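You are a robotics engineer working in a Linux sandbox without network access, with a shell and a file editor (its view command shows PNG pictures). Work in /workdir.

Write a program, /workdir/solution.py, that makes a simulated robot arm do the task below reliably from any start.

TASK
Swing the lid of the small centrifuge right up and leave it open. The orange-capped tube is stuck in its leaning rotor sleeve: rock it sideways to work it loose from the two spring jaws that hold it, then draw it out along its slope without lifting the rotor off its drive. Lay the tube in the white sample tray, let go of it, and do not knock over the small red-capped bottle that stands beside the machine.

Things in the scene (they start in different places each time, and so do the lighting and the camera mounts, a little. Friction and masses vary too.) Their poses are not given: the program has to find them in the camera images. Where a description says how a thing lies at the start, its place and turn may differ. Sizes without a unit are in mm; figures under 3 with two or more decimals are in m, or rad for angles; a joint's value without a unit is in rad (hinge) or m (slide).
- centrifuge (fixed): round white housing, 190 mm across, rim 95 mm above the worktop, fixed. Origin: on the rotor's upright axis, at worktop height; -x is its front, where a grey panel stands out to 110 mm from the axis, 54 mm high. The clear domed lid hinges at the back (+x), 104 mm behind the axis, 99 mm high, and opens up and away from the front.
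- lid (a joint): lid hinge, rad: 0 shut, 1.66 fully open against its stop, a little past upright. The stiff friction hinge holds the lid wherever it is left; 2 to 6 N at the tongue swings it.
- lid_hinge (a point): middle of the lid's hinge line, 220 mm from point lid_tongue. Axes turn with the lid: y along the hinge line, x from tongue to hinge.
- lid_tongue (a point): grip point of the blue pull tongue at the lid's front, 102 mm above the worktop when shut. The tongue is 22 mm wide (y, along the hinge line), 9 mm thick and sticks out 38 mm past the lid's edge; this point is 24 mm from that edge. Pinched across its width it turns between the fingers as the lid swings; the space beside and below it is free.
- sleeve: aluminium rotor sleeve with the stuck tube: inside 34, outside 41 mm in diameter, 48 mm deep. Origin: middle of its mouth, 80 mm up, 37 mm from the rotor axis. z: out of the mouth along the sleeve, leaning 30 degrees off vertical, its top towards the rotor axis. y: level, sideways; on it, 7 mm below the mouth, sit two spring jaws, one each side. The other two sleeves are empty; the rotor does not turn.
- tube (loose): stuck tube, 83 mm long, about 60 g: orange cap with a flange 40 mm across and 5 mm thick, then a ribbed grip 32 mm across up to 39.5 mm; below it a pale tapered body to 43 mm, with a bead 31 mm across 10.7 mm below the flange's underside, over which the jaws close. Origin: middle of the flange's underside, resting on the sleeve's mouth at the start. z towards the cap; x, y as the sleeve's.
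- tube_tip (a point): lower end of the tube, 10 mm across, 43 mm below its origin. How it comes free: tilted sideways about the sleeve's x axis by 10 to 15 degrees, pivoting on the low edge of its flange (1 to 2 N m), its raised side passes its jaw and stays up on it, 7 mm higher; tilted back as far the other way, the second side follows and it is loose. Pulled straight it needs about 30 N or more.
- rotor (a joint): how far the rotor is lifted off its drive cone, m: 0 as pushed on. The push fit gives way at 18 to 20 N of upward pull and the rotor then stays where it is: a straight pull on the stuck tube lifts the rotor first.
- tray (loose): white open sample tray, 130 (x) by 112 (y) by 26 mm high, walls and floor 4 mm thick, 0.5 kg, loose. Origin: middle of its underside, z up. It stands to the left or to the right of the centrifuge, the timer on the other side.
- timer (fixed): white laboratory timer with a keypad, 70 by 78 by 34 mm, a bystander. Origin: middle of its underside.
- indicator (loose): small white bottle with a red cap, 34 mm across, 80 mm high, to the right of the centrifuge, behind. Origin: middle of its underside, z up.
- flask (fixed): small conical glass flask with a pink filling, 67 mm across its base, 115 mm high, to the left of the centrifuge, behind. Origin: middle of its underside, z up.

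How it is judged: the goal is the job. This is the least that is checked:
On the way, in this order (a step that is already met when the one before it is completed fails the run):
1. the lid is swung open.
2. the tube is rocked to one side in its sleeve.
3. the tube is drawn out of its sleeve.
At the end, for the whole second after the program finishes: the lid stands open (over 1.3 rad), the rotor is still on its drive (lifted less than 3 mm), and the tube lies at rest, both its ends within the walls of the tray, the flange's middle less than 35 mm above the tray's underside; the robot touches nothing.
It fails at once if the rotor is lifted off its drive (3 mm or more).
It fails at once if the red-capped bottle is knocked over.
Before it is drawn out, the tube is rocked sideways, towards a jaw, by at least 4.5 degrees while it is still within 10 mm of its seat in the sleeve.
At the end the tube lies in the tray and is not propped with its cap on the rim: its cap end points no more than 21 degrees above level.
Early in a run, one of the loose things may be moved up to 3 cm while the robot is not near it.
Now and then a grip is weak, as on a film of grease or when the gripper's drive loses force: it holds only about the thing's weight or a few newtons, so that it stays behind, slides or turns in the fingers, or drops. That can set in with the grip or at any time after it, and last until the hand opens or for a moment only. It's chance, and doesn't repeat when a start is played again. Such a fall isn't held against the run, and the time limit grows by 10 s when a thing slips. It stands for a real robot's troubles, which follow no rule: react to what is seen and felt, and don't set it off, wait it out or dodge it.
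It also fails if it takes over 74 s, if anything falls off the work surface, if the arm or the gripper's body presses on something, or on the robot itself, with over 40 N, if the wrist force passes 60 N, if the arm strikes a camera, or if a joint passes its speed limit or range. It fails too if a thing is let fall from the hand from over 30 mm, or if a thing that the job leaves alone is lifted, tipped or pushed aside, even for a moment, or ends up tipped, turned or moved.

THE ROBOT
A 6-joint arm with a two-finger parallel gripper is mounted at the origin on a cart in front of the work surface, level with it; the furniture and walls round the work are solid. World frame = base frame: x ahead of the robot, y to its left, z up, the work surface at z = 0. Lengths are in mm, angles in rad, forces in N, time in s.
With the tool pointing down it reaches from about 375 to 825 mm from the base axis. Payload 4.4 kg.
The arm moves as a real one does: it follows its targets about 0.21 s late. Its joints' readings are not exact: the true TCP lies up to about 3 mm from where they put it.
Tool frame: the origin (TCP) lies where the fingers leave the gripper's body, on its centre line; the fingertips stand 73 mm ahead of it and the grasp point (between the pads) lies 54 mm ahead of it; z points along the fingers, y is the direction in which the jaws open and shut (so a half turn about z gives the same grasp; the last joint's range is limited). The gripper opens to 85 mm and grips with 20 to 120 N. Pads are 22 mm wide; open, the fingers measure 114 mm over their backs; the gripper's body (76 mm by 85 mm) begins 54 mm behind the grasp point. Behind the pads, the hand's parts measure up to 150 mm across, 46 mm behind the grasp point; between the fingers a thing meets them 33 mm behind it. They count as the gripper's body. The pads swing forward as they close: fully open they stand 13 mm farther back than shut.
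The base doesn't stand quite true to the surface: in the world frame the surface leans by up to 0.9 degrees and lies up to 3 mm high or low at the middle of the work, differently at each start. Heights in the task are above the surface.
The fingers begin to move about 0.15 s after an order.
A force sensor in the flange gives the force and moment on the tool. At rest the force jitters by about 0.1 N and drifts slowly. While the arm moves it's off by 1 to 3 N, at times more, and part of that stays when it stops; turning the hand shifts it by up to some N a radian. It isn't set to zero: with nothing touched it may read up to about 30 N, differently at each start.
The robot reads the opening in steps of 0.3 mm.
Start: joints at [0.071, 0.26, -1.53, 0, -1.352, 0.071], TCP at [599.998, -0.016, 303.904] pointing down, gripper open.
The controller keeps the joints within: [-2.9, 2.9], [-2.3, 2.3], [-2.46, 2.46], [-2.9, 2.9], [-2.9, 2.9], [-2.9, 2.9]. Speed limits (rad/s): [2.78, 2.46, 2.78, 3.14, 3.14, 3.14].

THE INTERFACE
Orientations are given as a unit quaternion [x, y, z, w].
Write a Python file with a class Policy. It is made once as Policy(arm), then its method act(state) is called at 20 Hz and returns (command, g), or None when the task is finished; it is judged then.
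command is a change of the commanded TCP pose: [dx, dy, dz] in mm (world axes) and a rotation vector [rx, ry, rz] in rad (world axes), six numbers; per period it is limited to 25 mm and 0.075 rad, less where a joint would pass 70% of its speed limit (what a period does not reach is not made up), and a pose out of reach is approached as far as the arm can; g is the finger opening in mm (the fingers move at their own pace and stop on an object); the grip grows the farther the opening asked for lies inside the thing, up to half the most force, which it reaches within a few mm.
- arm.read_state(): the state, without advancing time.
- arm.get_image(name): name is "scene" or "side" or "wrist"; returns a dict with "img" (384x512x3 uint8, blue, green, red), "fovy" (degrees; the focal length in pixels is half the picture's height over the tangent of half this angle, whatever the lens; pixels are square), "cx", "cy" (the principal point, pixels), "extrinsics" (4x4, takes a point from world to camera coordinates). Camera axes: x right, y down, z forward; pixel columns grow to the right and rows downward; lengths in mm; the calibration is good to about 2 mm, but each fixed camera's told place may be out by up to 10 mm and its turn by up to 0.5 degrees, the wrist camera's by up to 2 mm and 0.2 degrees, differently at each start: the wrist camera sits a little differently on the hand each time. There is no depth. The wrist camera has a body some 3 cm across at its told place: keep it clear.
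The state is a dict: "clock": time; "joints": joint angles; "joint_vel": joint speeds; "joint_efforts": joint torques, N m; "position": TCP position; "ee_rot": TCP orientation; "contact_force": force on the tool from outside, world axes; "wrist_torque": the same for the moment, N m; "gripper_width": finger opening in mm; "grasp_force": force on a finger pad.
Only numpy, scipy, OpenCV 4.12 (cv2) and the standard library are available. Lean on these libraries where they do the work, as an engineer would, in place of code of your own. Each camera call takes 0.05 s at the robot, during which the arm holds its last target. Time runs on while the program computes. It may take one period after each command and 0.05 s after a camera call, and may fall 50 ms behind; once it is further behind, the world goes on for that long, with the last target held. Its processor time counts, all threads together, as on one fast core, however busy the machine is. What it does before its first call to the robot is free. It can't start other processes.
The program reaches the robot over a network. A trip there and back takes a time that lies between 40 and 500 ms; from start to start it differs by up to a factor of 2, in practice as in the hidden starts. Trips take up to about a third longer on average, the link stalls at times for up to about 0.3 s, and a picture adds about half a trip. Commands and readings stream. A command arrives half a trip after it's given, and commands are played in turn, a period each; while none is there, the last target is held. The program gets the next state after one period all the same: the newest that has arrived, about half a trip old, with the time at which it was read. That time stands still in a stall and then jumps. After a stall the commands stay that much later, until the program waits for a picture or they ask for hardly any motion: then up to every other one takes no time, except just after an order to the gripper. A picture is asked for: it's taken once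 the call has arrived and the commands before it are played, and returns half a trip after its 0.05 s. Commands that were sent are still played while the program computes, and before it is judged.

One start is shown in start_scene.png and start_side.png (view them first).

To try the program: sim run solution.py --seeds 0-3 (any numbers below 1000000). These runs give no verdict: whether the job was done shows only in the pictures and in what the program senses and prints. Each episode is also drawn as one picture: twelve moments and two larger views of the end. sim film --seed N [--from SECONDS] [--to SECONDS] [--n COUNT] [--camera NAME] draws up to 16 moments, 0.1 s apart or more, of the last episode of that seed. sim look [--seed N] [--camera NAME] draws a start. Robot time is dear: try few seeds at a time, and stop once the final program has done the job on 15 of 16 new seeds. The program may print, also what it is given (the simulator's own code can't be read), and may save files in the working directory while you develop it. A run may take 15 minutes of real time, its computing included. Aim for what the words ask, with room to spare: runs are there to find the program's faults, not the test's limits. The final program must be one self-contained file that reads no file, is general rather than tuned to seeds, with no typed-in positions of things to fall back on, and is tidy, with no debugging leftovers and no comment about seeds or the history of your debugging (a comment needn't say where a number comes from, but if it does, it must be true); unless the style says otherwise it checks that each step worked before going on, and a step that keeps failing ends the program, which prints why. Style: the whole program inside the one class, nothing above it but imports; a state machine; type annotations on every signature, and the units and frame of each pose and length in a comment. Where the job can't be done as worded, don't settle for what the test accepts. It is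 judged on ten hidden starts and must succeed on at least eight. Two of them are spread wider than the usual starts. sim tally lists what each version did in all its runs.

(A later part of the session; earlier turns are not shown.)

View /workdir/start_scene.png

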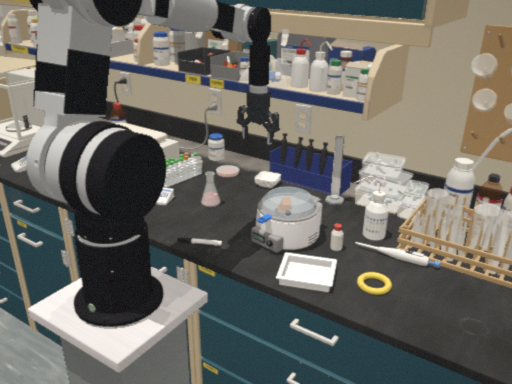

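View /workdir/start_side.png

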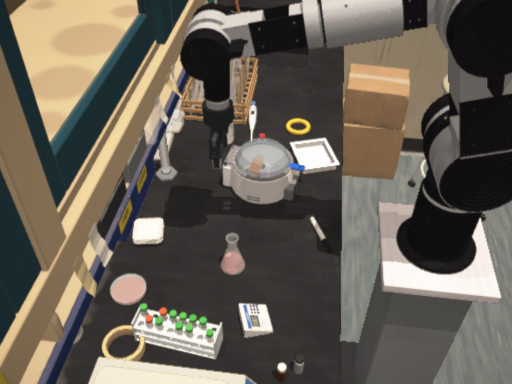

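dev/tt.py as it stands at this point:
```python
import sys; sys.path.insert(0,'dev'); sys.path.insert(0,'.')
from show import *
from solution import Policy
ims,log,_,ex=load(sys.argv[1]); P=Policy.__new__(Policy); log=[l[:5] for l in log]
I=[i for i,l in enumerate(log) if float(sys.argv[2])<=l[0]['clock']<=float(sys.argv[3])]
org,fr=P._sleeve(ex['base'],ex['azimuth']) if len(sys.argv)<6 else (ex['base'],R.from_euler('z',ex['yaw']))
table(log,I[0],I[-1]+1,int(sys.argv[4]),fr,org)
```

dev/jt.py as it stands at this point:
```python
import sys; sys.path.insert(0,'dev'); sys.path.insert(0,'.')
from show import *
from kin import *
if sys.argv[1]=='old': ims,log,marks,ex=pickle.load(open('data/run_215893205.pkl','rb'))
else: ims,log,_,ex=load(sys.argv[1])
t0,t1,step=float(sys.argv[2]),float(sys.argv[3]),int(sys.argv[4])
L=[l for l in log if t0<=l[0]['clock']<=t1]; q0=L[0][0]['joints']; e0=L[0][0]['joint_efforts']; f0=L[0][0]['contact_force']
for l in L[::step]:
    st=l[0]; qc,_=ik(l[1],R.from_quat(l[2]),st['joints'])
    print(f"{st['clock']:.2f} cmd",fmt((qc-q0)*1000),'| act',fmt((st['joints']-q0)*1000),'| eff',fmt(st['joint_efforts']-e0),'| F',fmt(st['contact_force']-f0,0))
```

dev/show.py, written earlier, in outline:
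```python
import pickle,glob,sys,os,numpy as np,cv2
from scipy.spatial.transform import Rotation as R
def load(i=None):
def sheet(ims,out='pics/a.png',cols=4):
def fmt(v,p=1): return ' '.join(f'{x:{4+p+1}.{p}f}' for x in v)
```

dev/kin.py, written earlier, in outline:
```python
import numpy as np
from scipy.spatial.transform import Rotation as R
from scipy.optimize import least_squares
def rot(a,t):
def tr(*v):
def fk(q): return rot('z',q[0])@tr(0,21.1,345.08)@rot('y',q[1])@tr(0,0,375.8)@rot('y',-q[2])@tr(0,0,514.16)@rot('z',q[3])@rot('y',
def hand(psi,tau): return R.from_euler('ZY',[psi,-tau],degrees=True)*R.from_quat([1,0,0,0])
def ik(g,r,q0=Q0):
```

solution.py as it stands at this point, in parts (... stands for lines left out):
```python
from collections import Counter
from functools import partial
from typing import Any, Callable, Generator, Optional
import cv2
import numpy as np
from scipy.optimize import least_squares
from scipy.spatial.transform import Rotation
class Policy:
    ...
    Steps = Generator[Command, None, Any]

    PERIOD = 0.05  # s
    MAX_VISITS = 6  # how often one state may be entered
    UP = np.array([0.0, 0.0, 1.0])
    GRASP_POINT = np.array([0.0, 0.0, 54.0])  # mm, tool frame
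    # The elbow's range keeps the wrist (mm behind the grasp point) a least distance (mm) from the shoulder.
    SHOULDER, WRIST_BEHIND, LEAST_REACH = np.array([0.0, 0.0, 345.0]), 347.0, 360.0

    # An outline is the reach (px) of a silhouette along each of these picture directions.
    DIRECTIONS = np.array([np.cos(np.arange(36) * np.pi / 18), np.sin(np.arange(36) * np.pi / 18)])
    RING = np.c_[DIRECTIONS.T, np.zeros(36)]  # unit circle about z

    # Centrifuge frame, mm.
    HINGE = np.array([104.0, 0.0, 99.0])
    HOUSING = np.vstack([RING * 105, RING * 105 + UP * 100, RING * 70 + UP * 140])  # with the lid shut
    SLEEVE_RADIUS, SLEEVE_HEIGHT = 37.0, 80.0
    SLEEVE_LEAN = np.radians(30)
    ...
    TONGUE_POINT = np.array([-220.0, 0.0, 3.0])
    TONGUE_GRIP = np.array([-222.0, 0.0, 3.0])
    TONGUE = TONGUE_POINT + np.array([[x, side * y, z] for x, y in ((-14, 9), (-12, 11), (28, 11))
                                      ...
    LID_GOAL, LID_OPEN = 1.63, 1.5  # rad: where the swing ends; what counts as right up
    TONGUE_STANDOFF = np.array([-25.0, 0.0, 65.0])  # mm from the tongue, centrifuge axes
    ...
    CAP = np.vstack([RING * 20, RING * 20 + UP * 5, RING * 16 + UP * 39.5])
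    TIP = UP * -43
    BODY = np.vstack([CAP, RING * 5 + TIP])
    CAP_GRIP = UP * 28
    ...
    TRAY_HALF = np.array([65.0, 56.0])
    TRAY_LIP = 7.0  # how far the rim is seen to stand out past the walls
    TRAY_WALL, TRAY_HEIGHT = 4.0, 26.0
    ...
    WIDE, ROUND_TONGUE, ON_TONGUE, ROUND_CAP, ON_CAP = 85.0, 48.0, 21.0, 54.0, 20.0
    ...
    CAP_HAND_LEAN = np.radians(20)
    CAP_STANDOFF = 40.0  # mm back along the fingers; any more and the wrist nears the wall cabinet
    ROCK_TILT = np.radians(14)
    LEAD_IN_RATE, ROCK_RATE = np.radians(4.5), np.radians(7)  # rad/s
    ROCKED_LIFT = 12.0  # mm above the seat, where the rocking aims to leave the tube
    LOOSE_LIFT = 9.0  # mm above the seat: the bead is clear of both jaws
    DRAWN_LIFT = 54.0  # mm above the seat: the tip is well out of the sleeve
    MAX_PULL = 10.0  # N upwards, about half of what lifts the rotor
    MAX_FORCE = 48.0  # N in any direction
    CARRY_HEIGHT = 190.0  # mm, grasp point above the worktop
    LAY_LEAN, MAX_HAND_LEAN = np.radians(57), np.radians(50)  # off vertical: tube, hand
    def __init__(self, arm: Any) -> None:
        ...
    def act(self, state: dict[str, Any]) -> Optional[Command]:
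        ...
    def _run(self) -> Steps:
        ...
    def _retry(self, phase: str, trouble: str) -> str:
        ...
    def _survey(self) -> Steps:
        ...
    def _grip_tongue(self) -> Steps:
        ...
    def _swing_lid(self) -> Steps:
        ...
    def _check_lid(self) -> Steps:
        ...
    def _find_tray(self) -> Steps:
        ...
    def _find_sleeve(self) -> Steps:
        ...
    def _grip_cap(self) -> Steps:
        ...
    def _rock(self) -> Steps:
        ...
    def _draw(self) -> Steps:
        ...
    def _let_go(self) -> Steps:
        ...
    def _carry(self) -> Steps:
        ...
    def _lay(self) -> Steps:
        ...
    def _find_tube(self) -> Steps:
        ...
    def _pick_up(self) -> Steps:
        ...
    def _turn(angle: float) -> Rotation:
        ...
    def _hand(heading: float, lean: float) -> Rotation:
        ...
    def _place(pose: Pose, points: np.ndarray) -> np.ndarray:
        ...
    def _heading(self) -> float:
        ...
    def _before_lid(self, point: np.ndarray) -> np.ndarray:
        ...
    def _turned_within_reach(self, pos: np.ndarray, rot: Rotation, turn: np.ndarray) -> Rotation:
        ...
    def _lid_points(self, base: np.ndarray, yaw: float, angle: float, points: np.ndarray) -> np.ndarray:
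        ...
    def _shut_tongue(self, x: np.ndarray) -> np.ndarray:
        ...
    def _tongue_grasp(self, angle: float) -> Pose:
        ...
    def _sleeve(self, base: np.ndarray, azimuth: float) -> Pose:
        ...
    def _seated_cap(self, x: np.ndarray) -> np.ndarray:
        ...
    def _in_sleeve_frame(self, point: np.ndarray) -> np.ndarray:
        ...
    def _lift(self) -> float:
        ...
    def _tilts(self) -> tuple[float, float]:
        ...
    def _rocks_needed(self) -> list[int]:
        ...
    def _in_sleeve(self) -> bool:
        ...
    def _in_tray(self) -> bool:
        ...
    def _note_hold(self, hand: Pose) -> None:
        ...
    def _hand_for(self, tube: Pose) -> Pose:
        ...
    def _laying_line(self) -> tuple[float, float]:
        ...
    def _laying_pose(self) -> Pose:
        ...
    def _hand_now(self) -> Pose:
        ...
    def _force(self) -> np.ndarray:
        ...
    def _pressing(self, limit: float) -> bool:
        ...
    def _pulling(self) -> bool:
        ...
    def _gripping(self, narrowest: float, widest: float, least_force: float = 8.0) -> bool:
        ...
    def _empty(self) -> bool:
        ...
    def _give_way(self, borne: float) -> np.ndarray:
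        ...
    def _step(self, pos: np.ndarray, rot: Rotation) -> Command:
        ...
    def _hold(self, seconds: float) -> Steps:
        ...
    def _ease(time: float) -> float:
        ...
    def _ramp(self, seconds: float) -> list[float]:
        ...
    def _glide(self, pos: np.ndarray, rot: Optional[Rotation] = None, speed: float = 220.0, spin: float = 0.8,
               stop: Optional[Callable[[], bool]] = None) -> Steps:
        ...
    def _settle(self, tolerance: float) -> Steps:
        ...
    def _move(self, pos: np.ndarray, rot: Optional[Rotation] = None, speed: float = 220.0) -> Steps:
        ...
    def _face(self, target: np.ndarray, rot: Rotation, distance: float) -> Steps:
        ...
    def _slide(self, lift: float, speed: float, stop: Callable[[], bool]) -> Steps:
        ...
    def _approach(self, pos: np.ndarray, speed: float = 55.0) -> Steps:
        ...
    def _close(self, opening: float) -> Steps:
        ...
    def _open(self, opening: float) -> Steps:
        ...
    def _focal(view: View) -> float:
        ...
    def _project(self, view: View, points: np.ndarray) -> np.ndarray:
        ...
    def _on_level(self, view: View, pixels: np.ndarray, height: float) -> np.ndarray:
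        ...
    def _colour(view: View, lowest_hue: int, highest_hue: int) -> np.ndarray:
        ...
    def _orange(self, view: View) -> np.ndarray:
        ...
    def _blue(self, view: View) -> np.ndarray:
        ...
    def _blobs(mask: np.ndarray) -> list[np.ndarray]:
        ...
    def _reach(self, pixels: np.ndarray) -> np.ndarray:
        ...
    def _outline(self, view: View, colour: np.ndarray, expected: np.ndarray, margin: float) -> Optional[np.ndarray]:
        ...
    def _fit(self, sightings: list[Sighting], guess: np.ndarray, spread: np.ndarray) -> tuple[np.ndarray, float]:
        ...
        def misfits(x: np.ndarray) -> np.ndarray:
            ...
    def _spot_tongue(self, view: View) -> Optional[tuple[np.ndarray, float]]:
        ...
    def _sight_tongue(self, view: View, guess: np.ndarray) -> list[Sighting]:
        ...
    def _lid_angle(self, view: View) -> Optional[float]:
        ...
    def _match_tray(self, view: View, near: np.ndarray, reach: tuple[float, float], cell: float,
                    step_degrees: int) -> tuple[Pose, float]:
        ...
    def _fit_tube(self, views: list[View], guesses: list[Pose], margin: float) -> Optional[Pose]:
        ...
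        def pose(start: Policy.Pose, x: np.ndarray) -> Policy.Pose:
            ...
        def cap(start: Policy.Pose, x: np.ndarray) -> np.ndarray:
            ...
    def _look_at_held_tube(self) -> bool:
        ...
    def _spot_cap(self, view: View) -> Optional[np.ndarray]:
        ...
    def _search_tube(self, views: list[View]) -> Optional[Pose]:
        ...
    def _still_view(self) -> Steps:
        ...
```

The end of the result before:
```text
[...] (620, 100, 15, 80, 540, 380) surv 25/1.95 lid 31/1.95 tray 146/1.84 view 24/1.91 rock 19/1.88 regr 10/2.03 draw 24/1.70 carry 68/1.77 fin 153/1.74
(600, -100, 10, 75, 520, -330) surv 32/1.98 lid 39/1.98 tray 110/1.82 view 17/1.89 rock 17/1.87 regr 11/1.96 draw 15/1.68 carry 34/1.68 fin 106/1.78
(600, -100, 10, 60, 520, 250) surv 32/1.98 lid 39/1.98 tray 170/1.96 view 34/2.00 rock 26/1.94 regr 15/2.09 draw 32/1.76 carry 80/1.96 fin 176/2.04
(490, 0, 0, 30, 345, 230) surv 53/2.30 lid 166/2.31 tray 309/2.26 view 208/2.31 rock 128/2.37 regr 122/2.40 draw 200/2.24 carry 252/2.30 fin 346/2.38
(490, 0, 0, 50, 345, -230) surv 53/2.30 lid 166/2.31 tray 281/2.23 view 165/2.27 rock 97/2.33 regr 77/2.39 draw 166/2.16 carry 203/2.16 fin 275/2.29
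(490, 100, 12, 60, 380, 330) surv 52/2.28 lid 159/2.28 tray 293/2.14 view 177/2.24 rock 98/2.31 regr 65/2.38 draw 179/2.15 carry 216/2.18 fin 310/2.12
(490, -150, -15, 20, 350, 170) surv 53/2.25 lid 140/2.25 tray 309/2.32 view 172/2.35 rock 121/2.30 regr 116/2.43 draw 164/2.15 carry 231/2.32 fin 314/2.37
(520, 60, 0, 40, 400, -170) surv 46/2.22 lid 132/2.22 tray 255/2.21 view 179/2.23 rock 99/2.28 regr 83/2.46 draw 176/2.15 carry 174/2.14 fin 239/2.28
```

```bash
cd /workdir; sed -i 's/347.0, 360.0/347.0, 370.0/' solution.py
run(){ (cat solution.py dev/wrap.txt; echo "FAULTS=$2"; cat dev/inj.txt) > dev/try_$1.py; sim run dev/try_$1.py --seeds $1; }
run 5 "['miss']"; run 9 "['rock','drop']"
```

```text
seed 5: ran (80.47 s, 0.67 s of it while the program computed)
  peaks (forces smoothed over 0.04 s; joint_speed as a share of its limit): {'wrist_N': 56.43, 'joint_speed': 0.56}
  printed:
    log 218632804
      [2.8] survey [583.8   61.63  -5.74] yaw -4.8 az 35.6 [0.38, 0.56]
      [5.5] grip_tongue  
      [11.1] swing_lid |F|max 32 Fz -26.5..18.3  
      [13.5] check_lid lid 1.63 [('tray', [429.0, -218.0], 40, 0.96)]
      [15.7] find_tray  [('tray', [399.0, -200.0], 45, 0.95)]
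      [19.4] find_sleeve [583.91  62.57  -5.01] yaw -4.8 az 37.4 [0.67]
      [22.6] grip_cap |F|max 3 Fz -0.9..0.9 held [0. 0. 0.] pitch 10 
    22.9 s, rock: the grip on the cap gave way.
      [22.9] rock |F|max 23 Fz -1.8..20.1 tube@sleeve [0. 0. 0.] tilt -0.0 held [0. 0. 0.] pitch 10 
      [24.4] let_go tube@sleeve [0.13 0.53 0.31] tilt 0.5  [0.26]
      [27.7] grip_cap |F|max 2 Fz -1.2..1.5 held [-0. -0. -0.] pitch 9 
    31.5 s, rock: the grip on the cap gave way.
      [31.5] rock |F|max 18 Fz -7.1..16.2 tube@sleeve [0.13 0.53 0.31] tilt 0.5 held [-0. -0. -0.] pitch 9 
      [33.0] let_go tube@sleeve [-2.6  -0.84  6.76] tilt 17.7  [0.21]
      [37.0] grip_cap |F|max 3 Fz -0.8..1.6 held [-0. -0.  0.] pitch 13 
      [44.4] rock |F|max 14 Fz -2.9..8.3 tube@sleeve [ 1.63  0.71 10.73] tilt 0.4 held [-0.08  0.09  1.83] pitch 16 [0.32, 0.32, 0.32]
      [46.3] draw |F|max 3 Fz -1.5..0.6 tube@sleeve [ 1.53 -0.4  53.41] tilt -0.1 held [0.25 0.08 2.11] pitch 16 [0.35, 0.35, 0.34]
      [48.9] carry  
      [54.8] lay |F|max 20 Fz -2.4..19.5 held [-0.01 -0.71  1.91] pitch 17 [0.39, 0.39, 0.39]
    58.8 s, find_tube: the tube does not lie in the tray.
      [58.8] find_tube tip [201.76 185.99  29.09] top [150.51 122.32  17.86] elev -7.8 [('tray', [439.0, -178.0], 105, 0.29), 1.69, 1.69, 2.27, 2.26, 1.68, 1.69, 0.36, 0.37]
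      [66.9] pick_up held [-5.11 -0.54 10.35] pitch 98 
      [69.5] carry  
      [75.7] lay |F|max 58 Fz -2.3..58.2 held [-4.17  0.03 12.25] pitch 96 [0.56, 0.56, 0.56]
    Done at 78.8 s: the lid is open and the tube lies in the tray.
      [78.8] find_tube tip [41.06 10.3  22.8 ] top [-36.72 -15.95  14.63] elev -5.7 [('tray', [399.0, -200.0], 45, 0.84), 1.88, 2.16, 2.21, 1.88, 1.88, 0.64, 0.64, 1.89]
seed 5 drawn, picture: /workdir/pics/film_16_5.png
1 run
seed 9: stopped at 28.84 s: the arm or the gripper's body pressed on something with over 40 N (arm wrist1 on shelf_far_clutter_c6) (28.84 s, 0.19 s of it while the program computed)
  peaks (forces smoothed over 0.04 s; joint_speed as a share of its limit): {'wrist_N': 39.73, 'joint_speed': 0.38}
  printed:
    log 218834636
      [2.9] survey [586.5  -29.2   -6.71] yaw 6.2 az 73.9 [0.42, 0.5]
      [5.6] grip_tongue  
      [11.2] swing_lid |F|max 41 Fz -32.8..12.7  
      [13.5] check_lid lid 1.64 [('tray', [417.0, -254.0], 70, 0.94)]
      [15.6] find_tray  [('tray', [425.0, -262.0], 159, 0.94)]
      [19.6] find_sleeve [587.65 -28.57  -6.36] yaw 6.2 az 76.4 [0.56]
      [23.4] grip_cap |F|max 3 Fz -1.2..0.9 held [-0. -0.  0.] pitch 10 
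       INJECT rock
    26.1 s, rock: the grip on the cap gave way.
      [26.1] rock |F|max 24 Fz -3.1..21.6 tube@sleeve [0. 0. 0.] tilt -0.0 held [-0. -0.  0.] pitch 10 
      [27.9] let_go tube@sleeve [-1.13 -1.43  7.24] tilt 16.9  [0.22]
seed 9 drawn, picture: /workdir/pics/film_17_9.png
1 run
```

```bash
cd /workdir; C="cut -c1-38,40-64,87-170"; python3 dev/tt.py 218834636 5.3 11.3 4 w | $C;  python3 dev/jt.py 218834636 5.3 11.3 6 | cut -c1-160; cat > dev/off6.py <<'E'
import sys,time; sys.path.insert(0,'dev'); sys.path.insert(0,'.')
from show import *
from kin import *
from solution import Policy
P=Policy.__new__(Policy)
ims,log,_,ex=load('218834636')
for l in log[-3:]+[l for l in log if l[4]=='rock'][-1:]+[l for l in log if l[4]=='let_go'][4:16:3]:
    st=l[0]; q=st['joints']; T=rot('z',q[0])@tr(0,21.1,345.08)@rot('y',q[1])@tr(0,0,375.8)@rot('y',-q[2])@tr(0,0,514.16)@rot('z',q[3])
    print(st['clock'],T[:3,3],'H',(T@tr(0,75,0))[:3,3])
old=pickle.load(open('data/run_215893205.pkl','rb'))[0]; out=[]
for k in (0,1):
    v=old[k][1]; im=cv2.resize(v['img'],None,fx=4,fy=4,interpolation=cv2.INTER_CUBIC)
    for x,z,c in ((770,380,(0,0,255)),(770,480,(0,255,0)),(800,380,(255,255,0))):
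        p=(P._project(v,np.array([[x,y,z] for y in range(-400,401,100)],float))*4+1.5).astype(np.int32); cv2.polylines(im,[p],False,c,1)
        for a in p: cv2.circle(im,tuple(a.tolist()),3,c,-1)
    out.append(im[:1000,:1000] if k==0 else im[:1000,500:1600])
cv2.imwrite('pics/a.png',np.hstack(out))
E
python3 dev/off6.py
```

View /workdir/pics/a.png

```text
 5.31 cmd -119.2   -0.5  101.7   0.0 |err    0.5   -0.0    1.0 .0 | F    0.1    2.8    1.7 M    0.00    0.00    0.00 | w 23.5 g 4 grip_tongue
 5.51 cmd -119.2   -0.5  101.7   0.0 |err    0.5    0.9    0.9 .1 | F   -9.9    0.4   12.5 M   -0.77    1.78   -0.01 | w 21.6 g 27 grip_tongue
 5.71 cmd -119.3   -0.5  103.2   0.0 |err    0.6    0.8   -0.6 .1 | F  -10.0    0.2   12.5 M   -0.77    1.79   -0.00 | w 21.6 g 27 swing_lid
 5.91 cmd -119.3   -0.5  107.6   0.0 |err    0.6    0.8   -5.1 .1 | F  -10.3    0.2   12.3 M   -0.77    1.79   -0.01 | w 21.6 g 27 swing_lid
 6.11 cmd -119.0   -0.5  114.8   0.0 |err    0.3    0.8  -12.1 .1 | F  -11.0   -0.0    7.7 M   -0.80    1.95   -0.00 | w 21.6 g 27 swing_lid
 6.32 cmd -118.1   -0.5  124.3  -0.0 |err   -0.5    0.8  -17.5 .1 | F    5.9   -0.5   -5.5 M   -0.94   -0.70   -0.02 | w 21.6 g 26 swing_lid
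 6.52 cmd -116.5   -0.5  135.9  -0.0 |err   -1.3    0.8  -17.5 .1 | F    4.3    4.9   -5.8 M   -0.12   -0.19   -0.05 | w 21.6 g 26 swing_lid
 6.72 cmd -113.7   -0.4  149.4   0.0 |err   -2.7    0.6  -19.7 .1 | F    3.1   10.9   -6.3 M    1.07   -0.27   -0.03 | w 21.6 g 27 swing_lid
 6.91 cmd -109.7   -0.1  164.2   0.0 |err   -4.9    0.3  -23.2 .0 | F    5.4   15.1   -6.5 M    1.81   -0.49   -0.05 | w 21.6 g 27 swing_lid
 7.11 cmd -104.1    0.1  180.2  -0.0 |err   -7.2    0.2  -25.2 .0 | F    5.5   13.4   -7.6 M    1.57   -0.51   -0.06 | w 21.6 g 27 swing_lid
 7.31 cmd  -96.7    0.4  196.7  -0.0 |err  -10.0   -0.1  -26.4 .0 | F    4.9   16.2   -6.9 M    2.10   -0.60   -0.03 | w 21.6 g 27 swing_lid
 7.51 cmd  -87.5    0.6  213.5  -0.0 |err  -12.9   -0.1  -27.0 .0 | F    5.1   12.2   -7.8 M    1.30   -0.54   -0.02 | w 21.6 g 27 swing_lid
 7.71 cmd  -76.5    0.7  230.0  -0.0 |err  -16.0   -0.1  -26.9 .0 | F    6.0   11.8   -7.9 M    1.06   -0.53   -0.01 | w 21.6 g 27 swing_lid
 7.91 cmd  -63.7    0.9  245.8  -0.0 |err  -19.1   -0.2  -26.1 .0 | F    5.3   10.4   -9.8 M    0.89   -0.46    0.02 | w 21.6 g 26 swing_lid
 8.11 cmd  -49.3    1.0  260.6  -0.0 |err  -22.0   -0.1  -24.7 .0 | F    3.7   10.1   -9.5 M    0.78   -0.26    0.07 | w 21.6 g 26 swing_lid
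 8.31 cmd  -33.5    1.1  274.0   0.0 |err  -24.7   -0.1  -22.7 .0 | F    6.0    9.0  -10.8 M    0.63   -0.37    0.11 | w 21.6 g 26 swing_lid
 8.52 cmd  -16.4    1.1  285.1  -0.0 |err  -28.1    0.1  -18.4 .0 | F   22.2    4.1  -30.7 M   -0.29   -2.75   -0.01 | w 21.6 g 25 swing_lid
 8.72 cmd    1.2    1.1  294.3   0.0 |err  -29.9    0.2  -12.8 .0 | F   17.6    6.0  -29.8 M   -0.08   -1.61    0.09 | w 21.6 g 24 swing_lid
 8.91 cmd   18.8    1.1  302.1  -0.0 |err  -31.8    0.3   -9.8 .0 | F    2.5    8.7   -9.8 M    0.58    0.63    0.34 | w 21.6 g 26 swing_lid
 9.11 cmd   35.9    1.2  308.3   0.0 |err  -31.2    0.3   -6.6 .0 | F   -3.2    9.6   -4.0 M    0.86    1.09    0.51 | w 21.6 g 27 swing_lid
 9.31 cmd   52.3    1.3  312.9   0.0 |err  -30.4    0.3   -3.8 .0 | F   -2.7   10.6   -5.3 M    0.84    1.13    0.60 | w 21.6 g 27 swing_lid
 9.51 cmd   67.6    1.4  315.9  -0.0 |err  -29.0    0.4   -1.2 .0 | F   -2.8    9.6   -5.3 M    0.80    1.21    0.69 | w 21.6 g 27 swing_lid
 9.71 cmd   81.5    1.5  317.7  -0.0 |err  -26.8    0.4    1.0 .1 | F   -2.7    9.8   -4.5 M    0.75    1.30    0.76 | w 21.6 g 27 swing_lid
 9.91 cmd   93.7    1.6  318.6  -0.0 |err  -24.1    0.4    2.8 .1 | F   -2.5    9.5   -4.1 M    0.71    1.36    0.81 | w 21.6 g 27 swing_lid
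10.12 cmd  103.7    1.7  318.7   0.0 |err  -20.3    0.4    4.2 .1 | F   -3.5    9.6   -3.7 M    0.68    1.41    0.87 | w 21.6 g 26 swing_lid
10.31 cmd  111.4    1.8  318.6  -0.0 |err  -17.1    0.4    5.0 .1 | F   -3.1    9.1   -3.5 M    0.63    1.42    0.91 | w 21.6 g 26 swing_lid
10.52 cmd  116.4    1.8  318.3   0.0 |err  -12.6    0.4    5.3 .1 | F   -3.4    9.1   -3.2 M    0.58    1.41    0.91 | w 21.6 g 26 swing_lid
10.72 cmd  118.7    1.9  318.2   0.0 |err   -8.1    0.4    5.3 .1 | F   -3.6    8.8   -2.8 M    0.54    1.41    0.91 | w 21.6 g 26 swing_lid
10.91 cmd  118.8    1.9  318.2  -0.0 |err   -4.3    0.4    5.1 .1 | F   -3.3    8.1   -2.1 M    0.49    1.44    0.90 | w 21.6 g 26 swing_lid
11.11 cmd  118.8    1.9  318.2  -0.0 |err   -2.9    0.4    5.0 .1 | F   -3.7    8.5   -2.9 M    0.44    1.47    0.88 | w 21.6 g 26 swing_lid
5.31 cmd    0.1    2.0   -0.1   -0.1    0.2    0.1 | act    0.0    0.0    0.0    0.0    0.0    0.0 | eff    0.0    0.0    0.0    0.0    0.0    0.0 | F     0    
5.61 cmd    0.1    1.2   -0.0   -0.1   -0.6    0.1 | act    0.3   -0.0    0.1    2.5   -0.2    0.1 | eff   -2.3    0.4   -0.7   -4.0    0.1   -0.0 | F   -10    
5.91 cmd    0.1   -7.9    3.0   -0.1  -12.6    0.1 | act    0.3    0.0    0.1    2.5   -0.2    0.0 | eff   -2.3  -16.0    1.1   -4.0   -2.1   -0.0 | F   -10    
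6.21 cmd    0.2  -25.4   10.8    0.0  -36.5    0.1 | act    0.3   -0.4    1.8    2.6   -3.5    0.1 | eff   -2.2  -90.4    5.7   -4.0  -12.9   -0.0 | F    -1    
6.52 cmd    0.3  -47.8   24.6    0.6  -68.5    0.0 | act    0.4  -23.9   10.7    2.7  -33.1    0.0 | eff   -4.2  -63.4    3.7   -8.4  -13.5   -0.0 | F     4    
6.81 cmd    1.0  -72.1   45.0    1.6 -104.0    0.3 | act    0.4  -47.2   23.1    2.8  -63.4    0.1 | eff   -3.0  -71.8    5.6   -7.7  -13.7   -0.1 | F     3    
7.11 cmd    2.3  -94.5   72.5    3.4 -138.0    0.9 | act    1.5  -70.8   42.8    2.8  -98.1    0.2 | eff   -6.5  -67.5    7.3   -6.1  -13.9    0.0 | F     4    
7.41 cmd    3.8 -112.0  106.8    6.0 -165.4    1.5 | act    2.9  -93.6   69.4    3.6 -132.0    0.8 | eff   -6.4  -64.0    9.1   -4.9  -13.9    0.0 | F     4    
7.71 cmd    5.3 -122.5  146.3    9.5 -182.1    2.0 | act    4.1 -111.7  102.8    5.9 -159.9    1.4 | eff   -5.8  -61.5   10.7   -4.5  -13.8   -0.0 | F     5    
8.01 cmd    6.8 -125.1  188.4   13.8 -184.9    2.4 | act    5.5 -122.9  141.6    9.0 -177.7    2.0 | eff   -5.3  -60.2   12.3   -4.2  -13.4    0.0 | F     4    
8.31 cmd    8.4 -120.2  229.7   18.8 -172.4    2.6 | act    7.0 -126.3  183.1   13.1 -182.6    2.6 | eff   -5.2  -59.1   13.5   -4.0  -11.8   -0.1 | F     5    
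8.61 cmd    9.7 -107.2  267.3   24.4 -143.1    2.2 | act    8.4 -126.2  223.6   18.0 -177.3    2.5 | eff   -4.2   -8.9   18.2   -4.0   -3.5    0.0 | F    19    
8.91 cmd   11.2  -91.0  298.2   30.3 -101.7    1.5 | act    9.9 -118.3  261.7   23.3 -153.9    2.6 | eff   -5.0    5.3   14.9   -3.7    2.2   -0.1 | F     2    
9.22 cmd   12.8  -73.3  322.2   36.2  -53.1    0.4 | act   11.6 -102.3  295.1   29.4 -113.8    2.5 | eff   -6.0    5.9   11.7   -3.8    3.4   -0.4 | F    -4    
9.51 cmd   14.4  -54.5  339.6   41.9   -0.9   -1.2 | act   13.3  -85.2  319.0   35.1  -67.4    2.5 | eff   -6.2    3.5   12.0   -3.7    3.7   -0.8 | F    -4    
9.81 cmd   15.7  -36.3  351.4   47.2   49.3   -3.2 | act   14.8  -66.4  337.2   40.7  -15.9    2.5 | eff   -6.3    0.8   11.8   -3.5    4.0   -1.4 | F    -3    
10.12 cmd   16.7  -20.6  358.9   51.6   91.8   -5.2 | act   16.2  -47.6  350.0   46.0   35.5    0.3 | eff   -6.4   -2.0   11.4   -3.4    4.1   -1.4 | F    -4   
10.41 cmd   17.5   -9.4  363.1   54.8  121.7   -6.7 | act   17.2  -32.0  357.8   50.3   77.3   -1.6 | eff   -6.3   -4.8   11.0   -3.2    4.1   -1.4 | F    -4   
10.72 cmd   18.0   -4.5  364.7   56.1  134.7   -7.3 | act   18.0  -20.0  362.6   53.4  109.1   -3.2 | eff   -6.2   -7.5   10.6   -3.0    4.0   -1.4 | F    -4   
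11.01 cmd   18.0   -4.4  364.8   56.1  134.9   -7.3 | act   18.4  -14.6  364.4   54.8  123.3   -3.9 | eff   -5.9   -9.0   10.2   -2.9    3.8   -1.4 | F    -5   
28.6583 [ 660.7 -108.6  478.3] H [684.4 -42.5 504.6]
28.7083 [ 675.0 -112.8  471.4] H [698.8 -46.8 497.8]
28.7667 [ 689.8 -117.0  463.2] H [713.6 -50.9 489.6]
26.0917 [671.4 -82.2 439.4] H [693.2 -14.6 463.5]
26.3333 [663.5 -81.5 440.9] H [685.5 -13.9 465.0]
26.4917 [658.8 -80.9 444.8] H [680.8 -13.4 468.8]
26.65 [658.4 -80.8 446.0] H [680.4 -13.3 470.2]
26.7917 [658.4 -81.0 446.0] H [680.4 -13.5 470.2]
```

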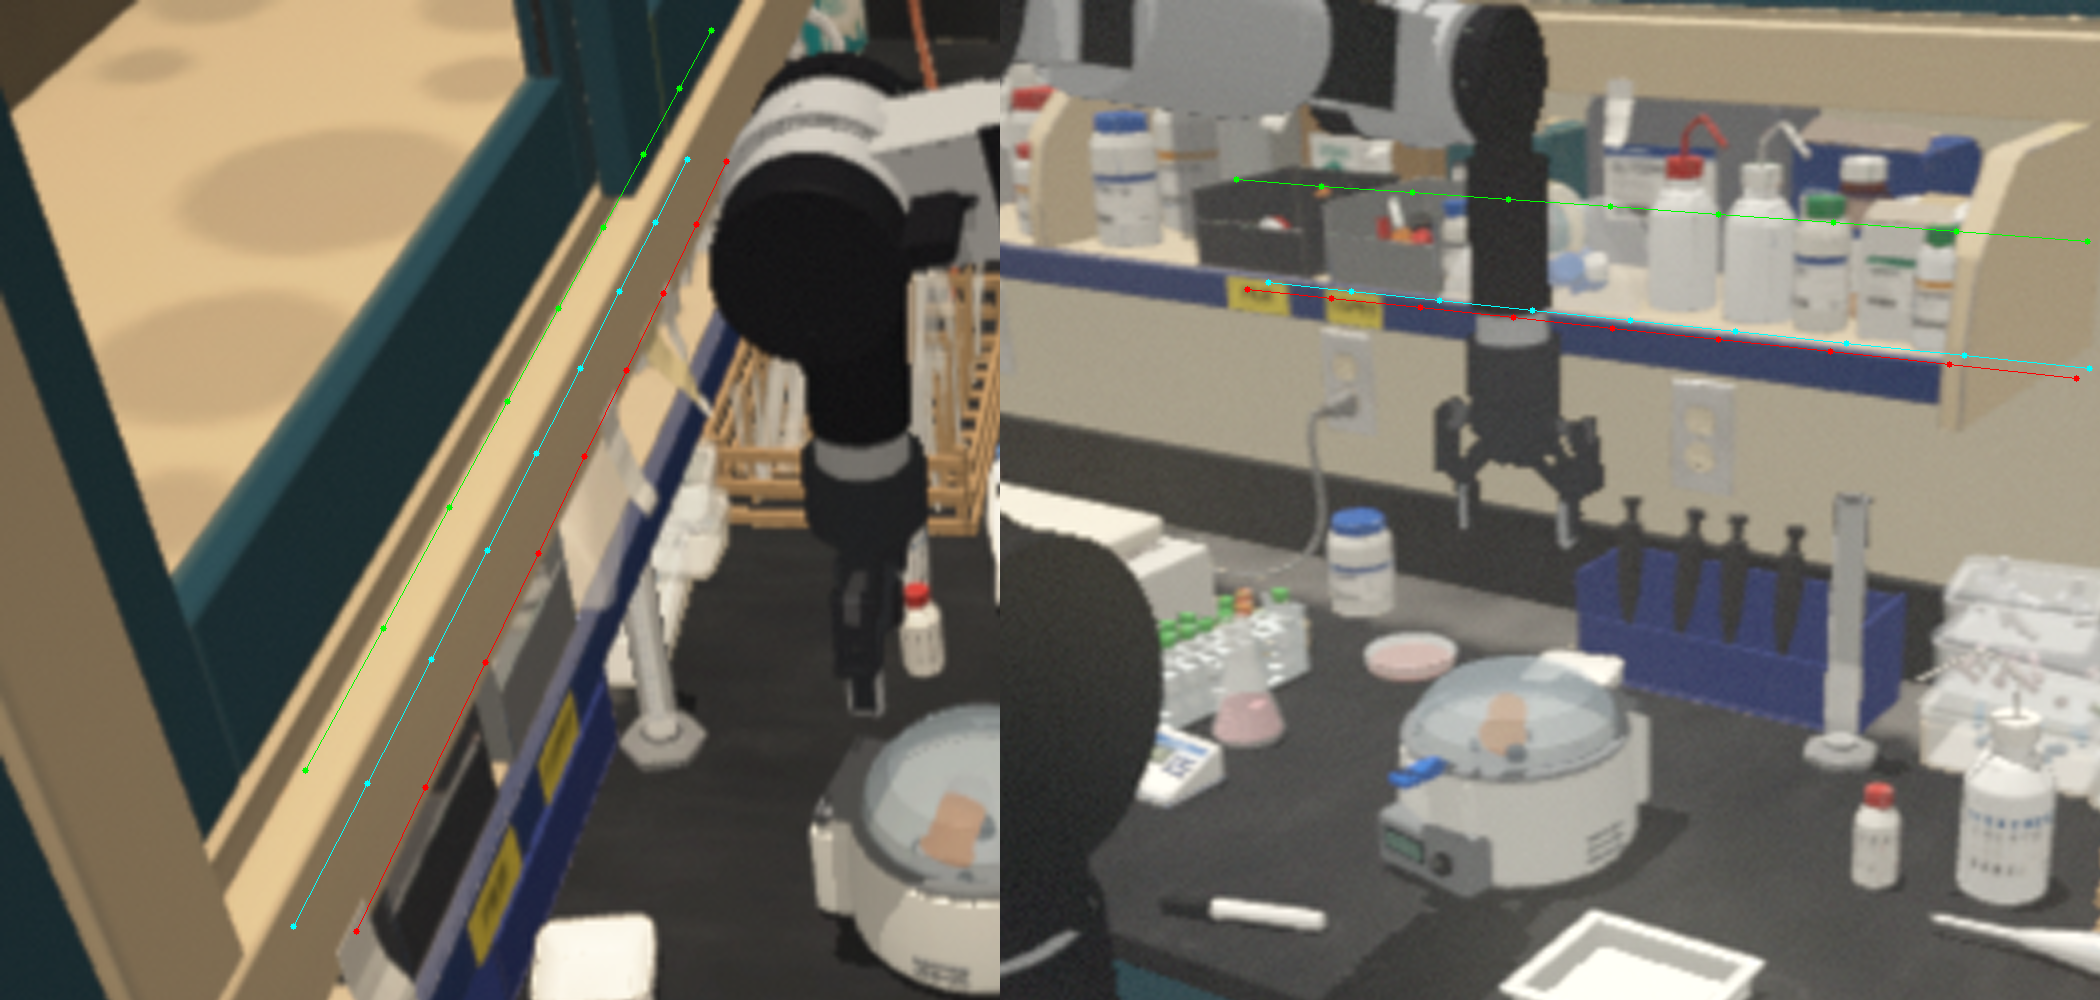

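```bash
cd /workdir; cat > dev/off7.py <<'E'
import sys,time; sys.path.insert(0,'dev'); sys.path.insert(0,'.')
from show import *
from solution import Policy
P=Policy.__new__(Policy)
old=pickle.load(open('data/run_215893205.pkl','rb'))[0]
V=[old[0][1],old[1][1],old[4][1],load('218834636')[0][3][1],load('218632804')[0][3][1],load('216898158')[0][3][1]]; out=[]
for v in V:
    im=cv2.resize(v['img'],None,fx=1.3,fy=1.3,interpolation=cv2.INTER_CUBIC)
    for x,z,c in ((740,355,(0,0,255)),(740,385,(0,255,0)),(770,355,(255,255,0))):
        p=(P._project(v,np.array([[x,y,z] for y in range(-300,301,20)],float))*1.3).astype(np.int32); cv2.polylines(im,[p],False,c,1)
    out.append(im)
cv2.imwrite('pics/a.png',np.vstack([np.hstack(out[:3]),np.hstack(out[3:])]))
E
python3 dev/off7.py
```

View /workdir/pics/a.png

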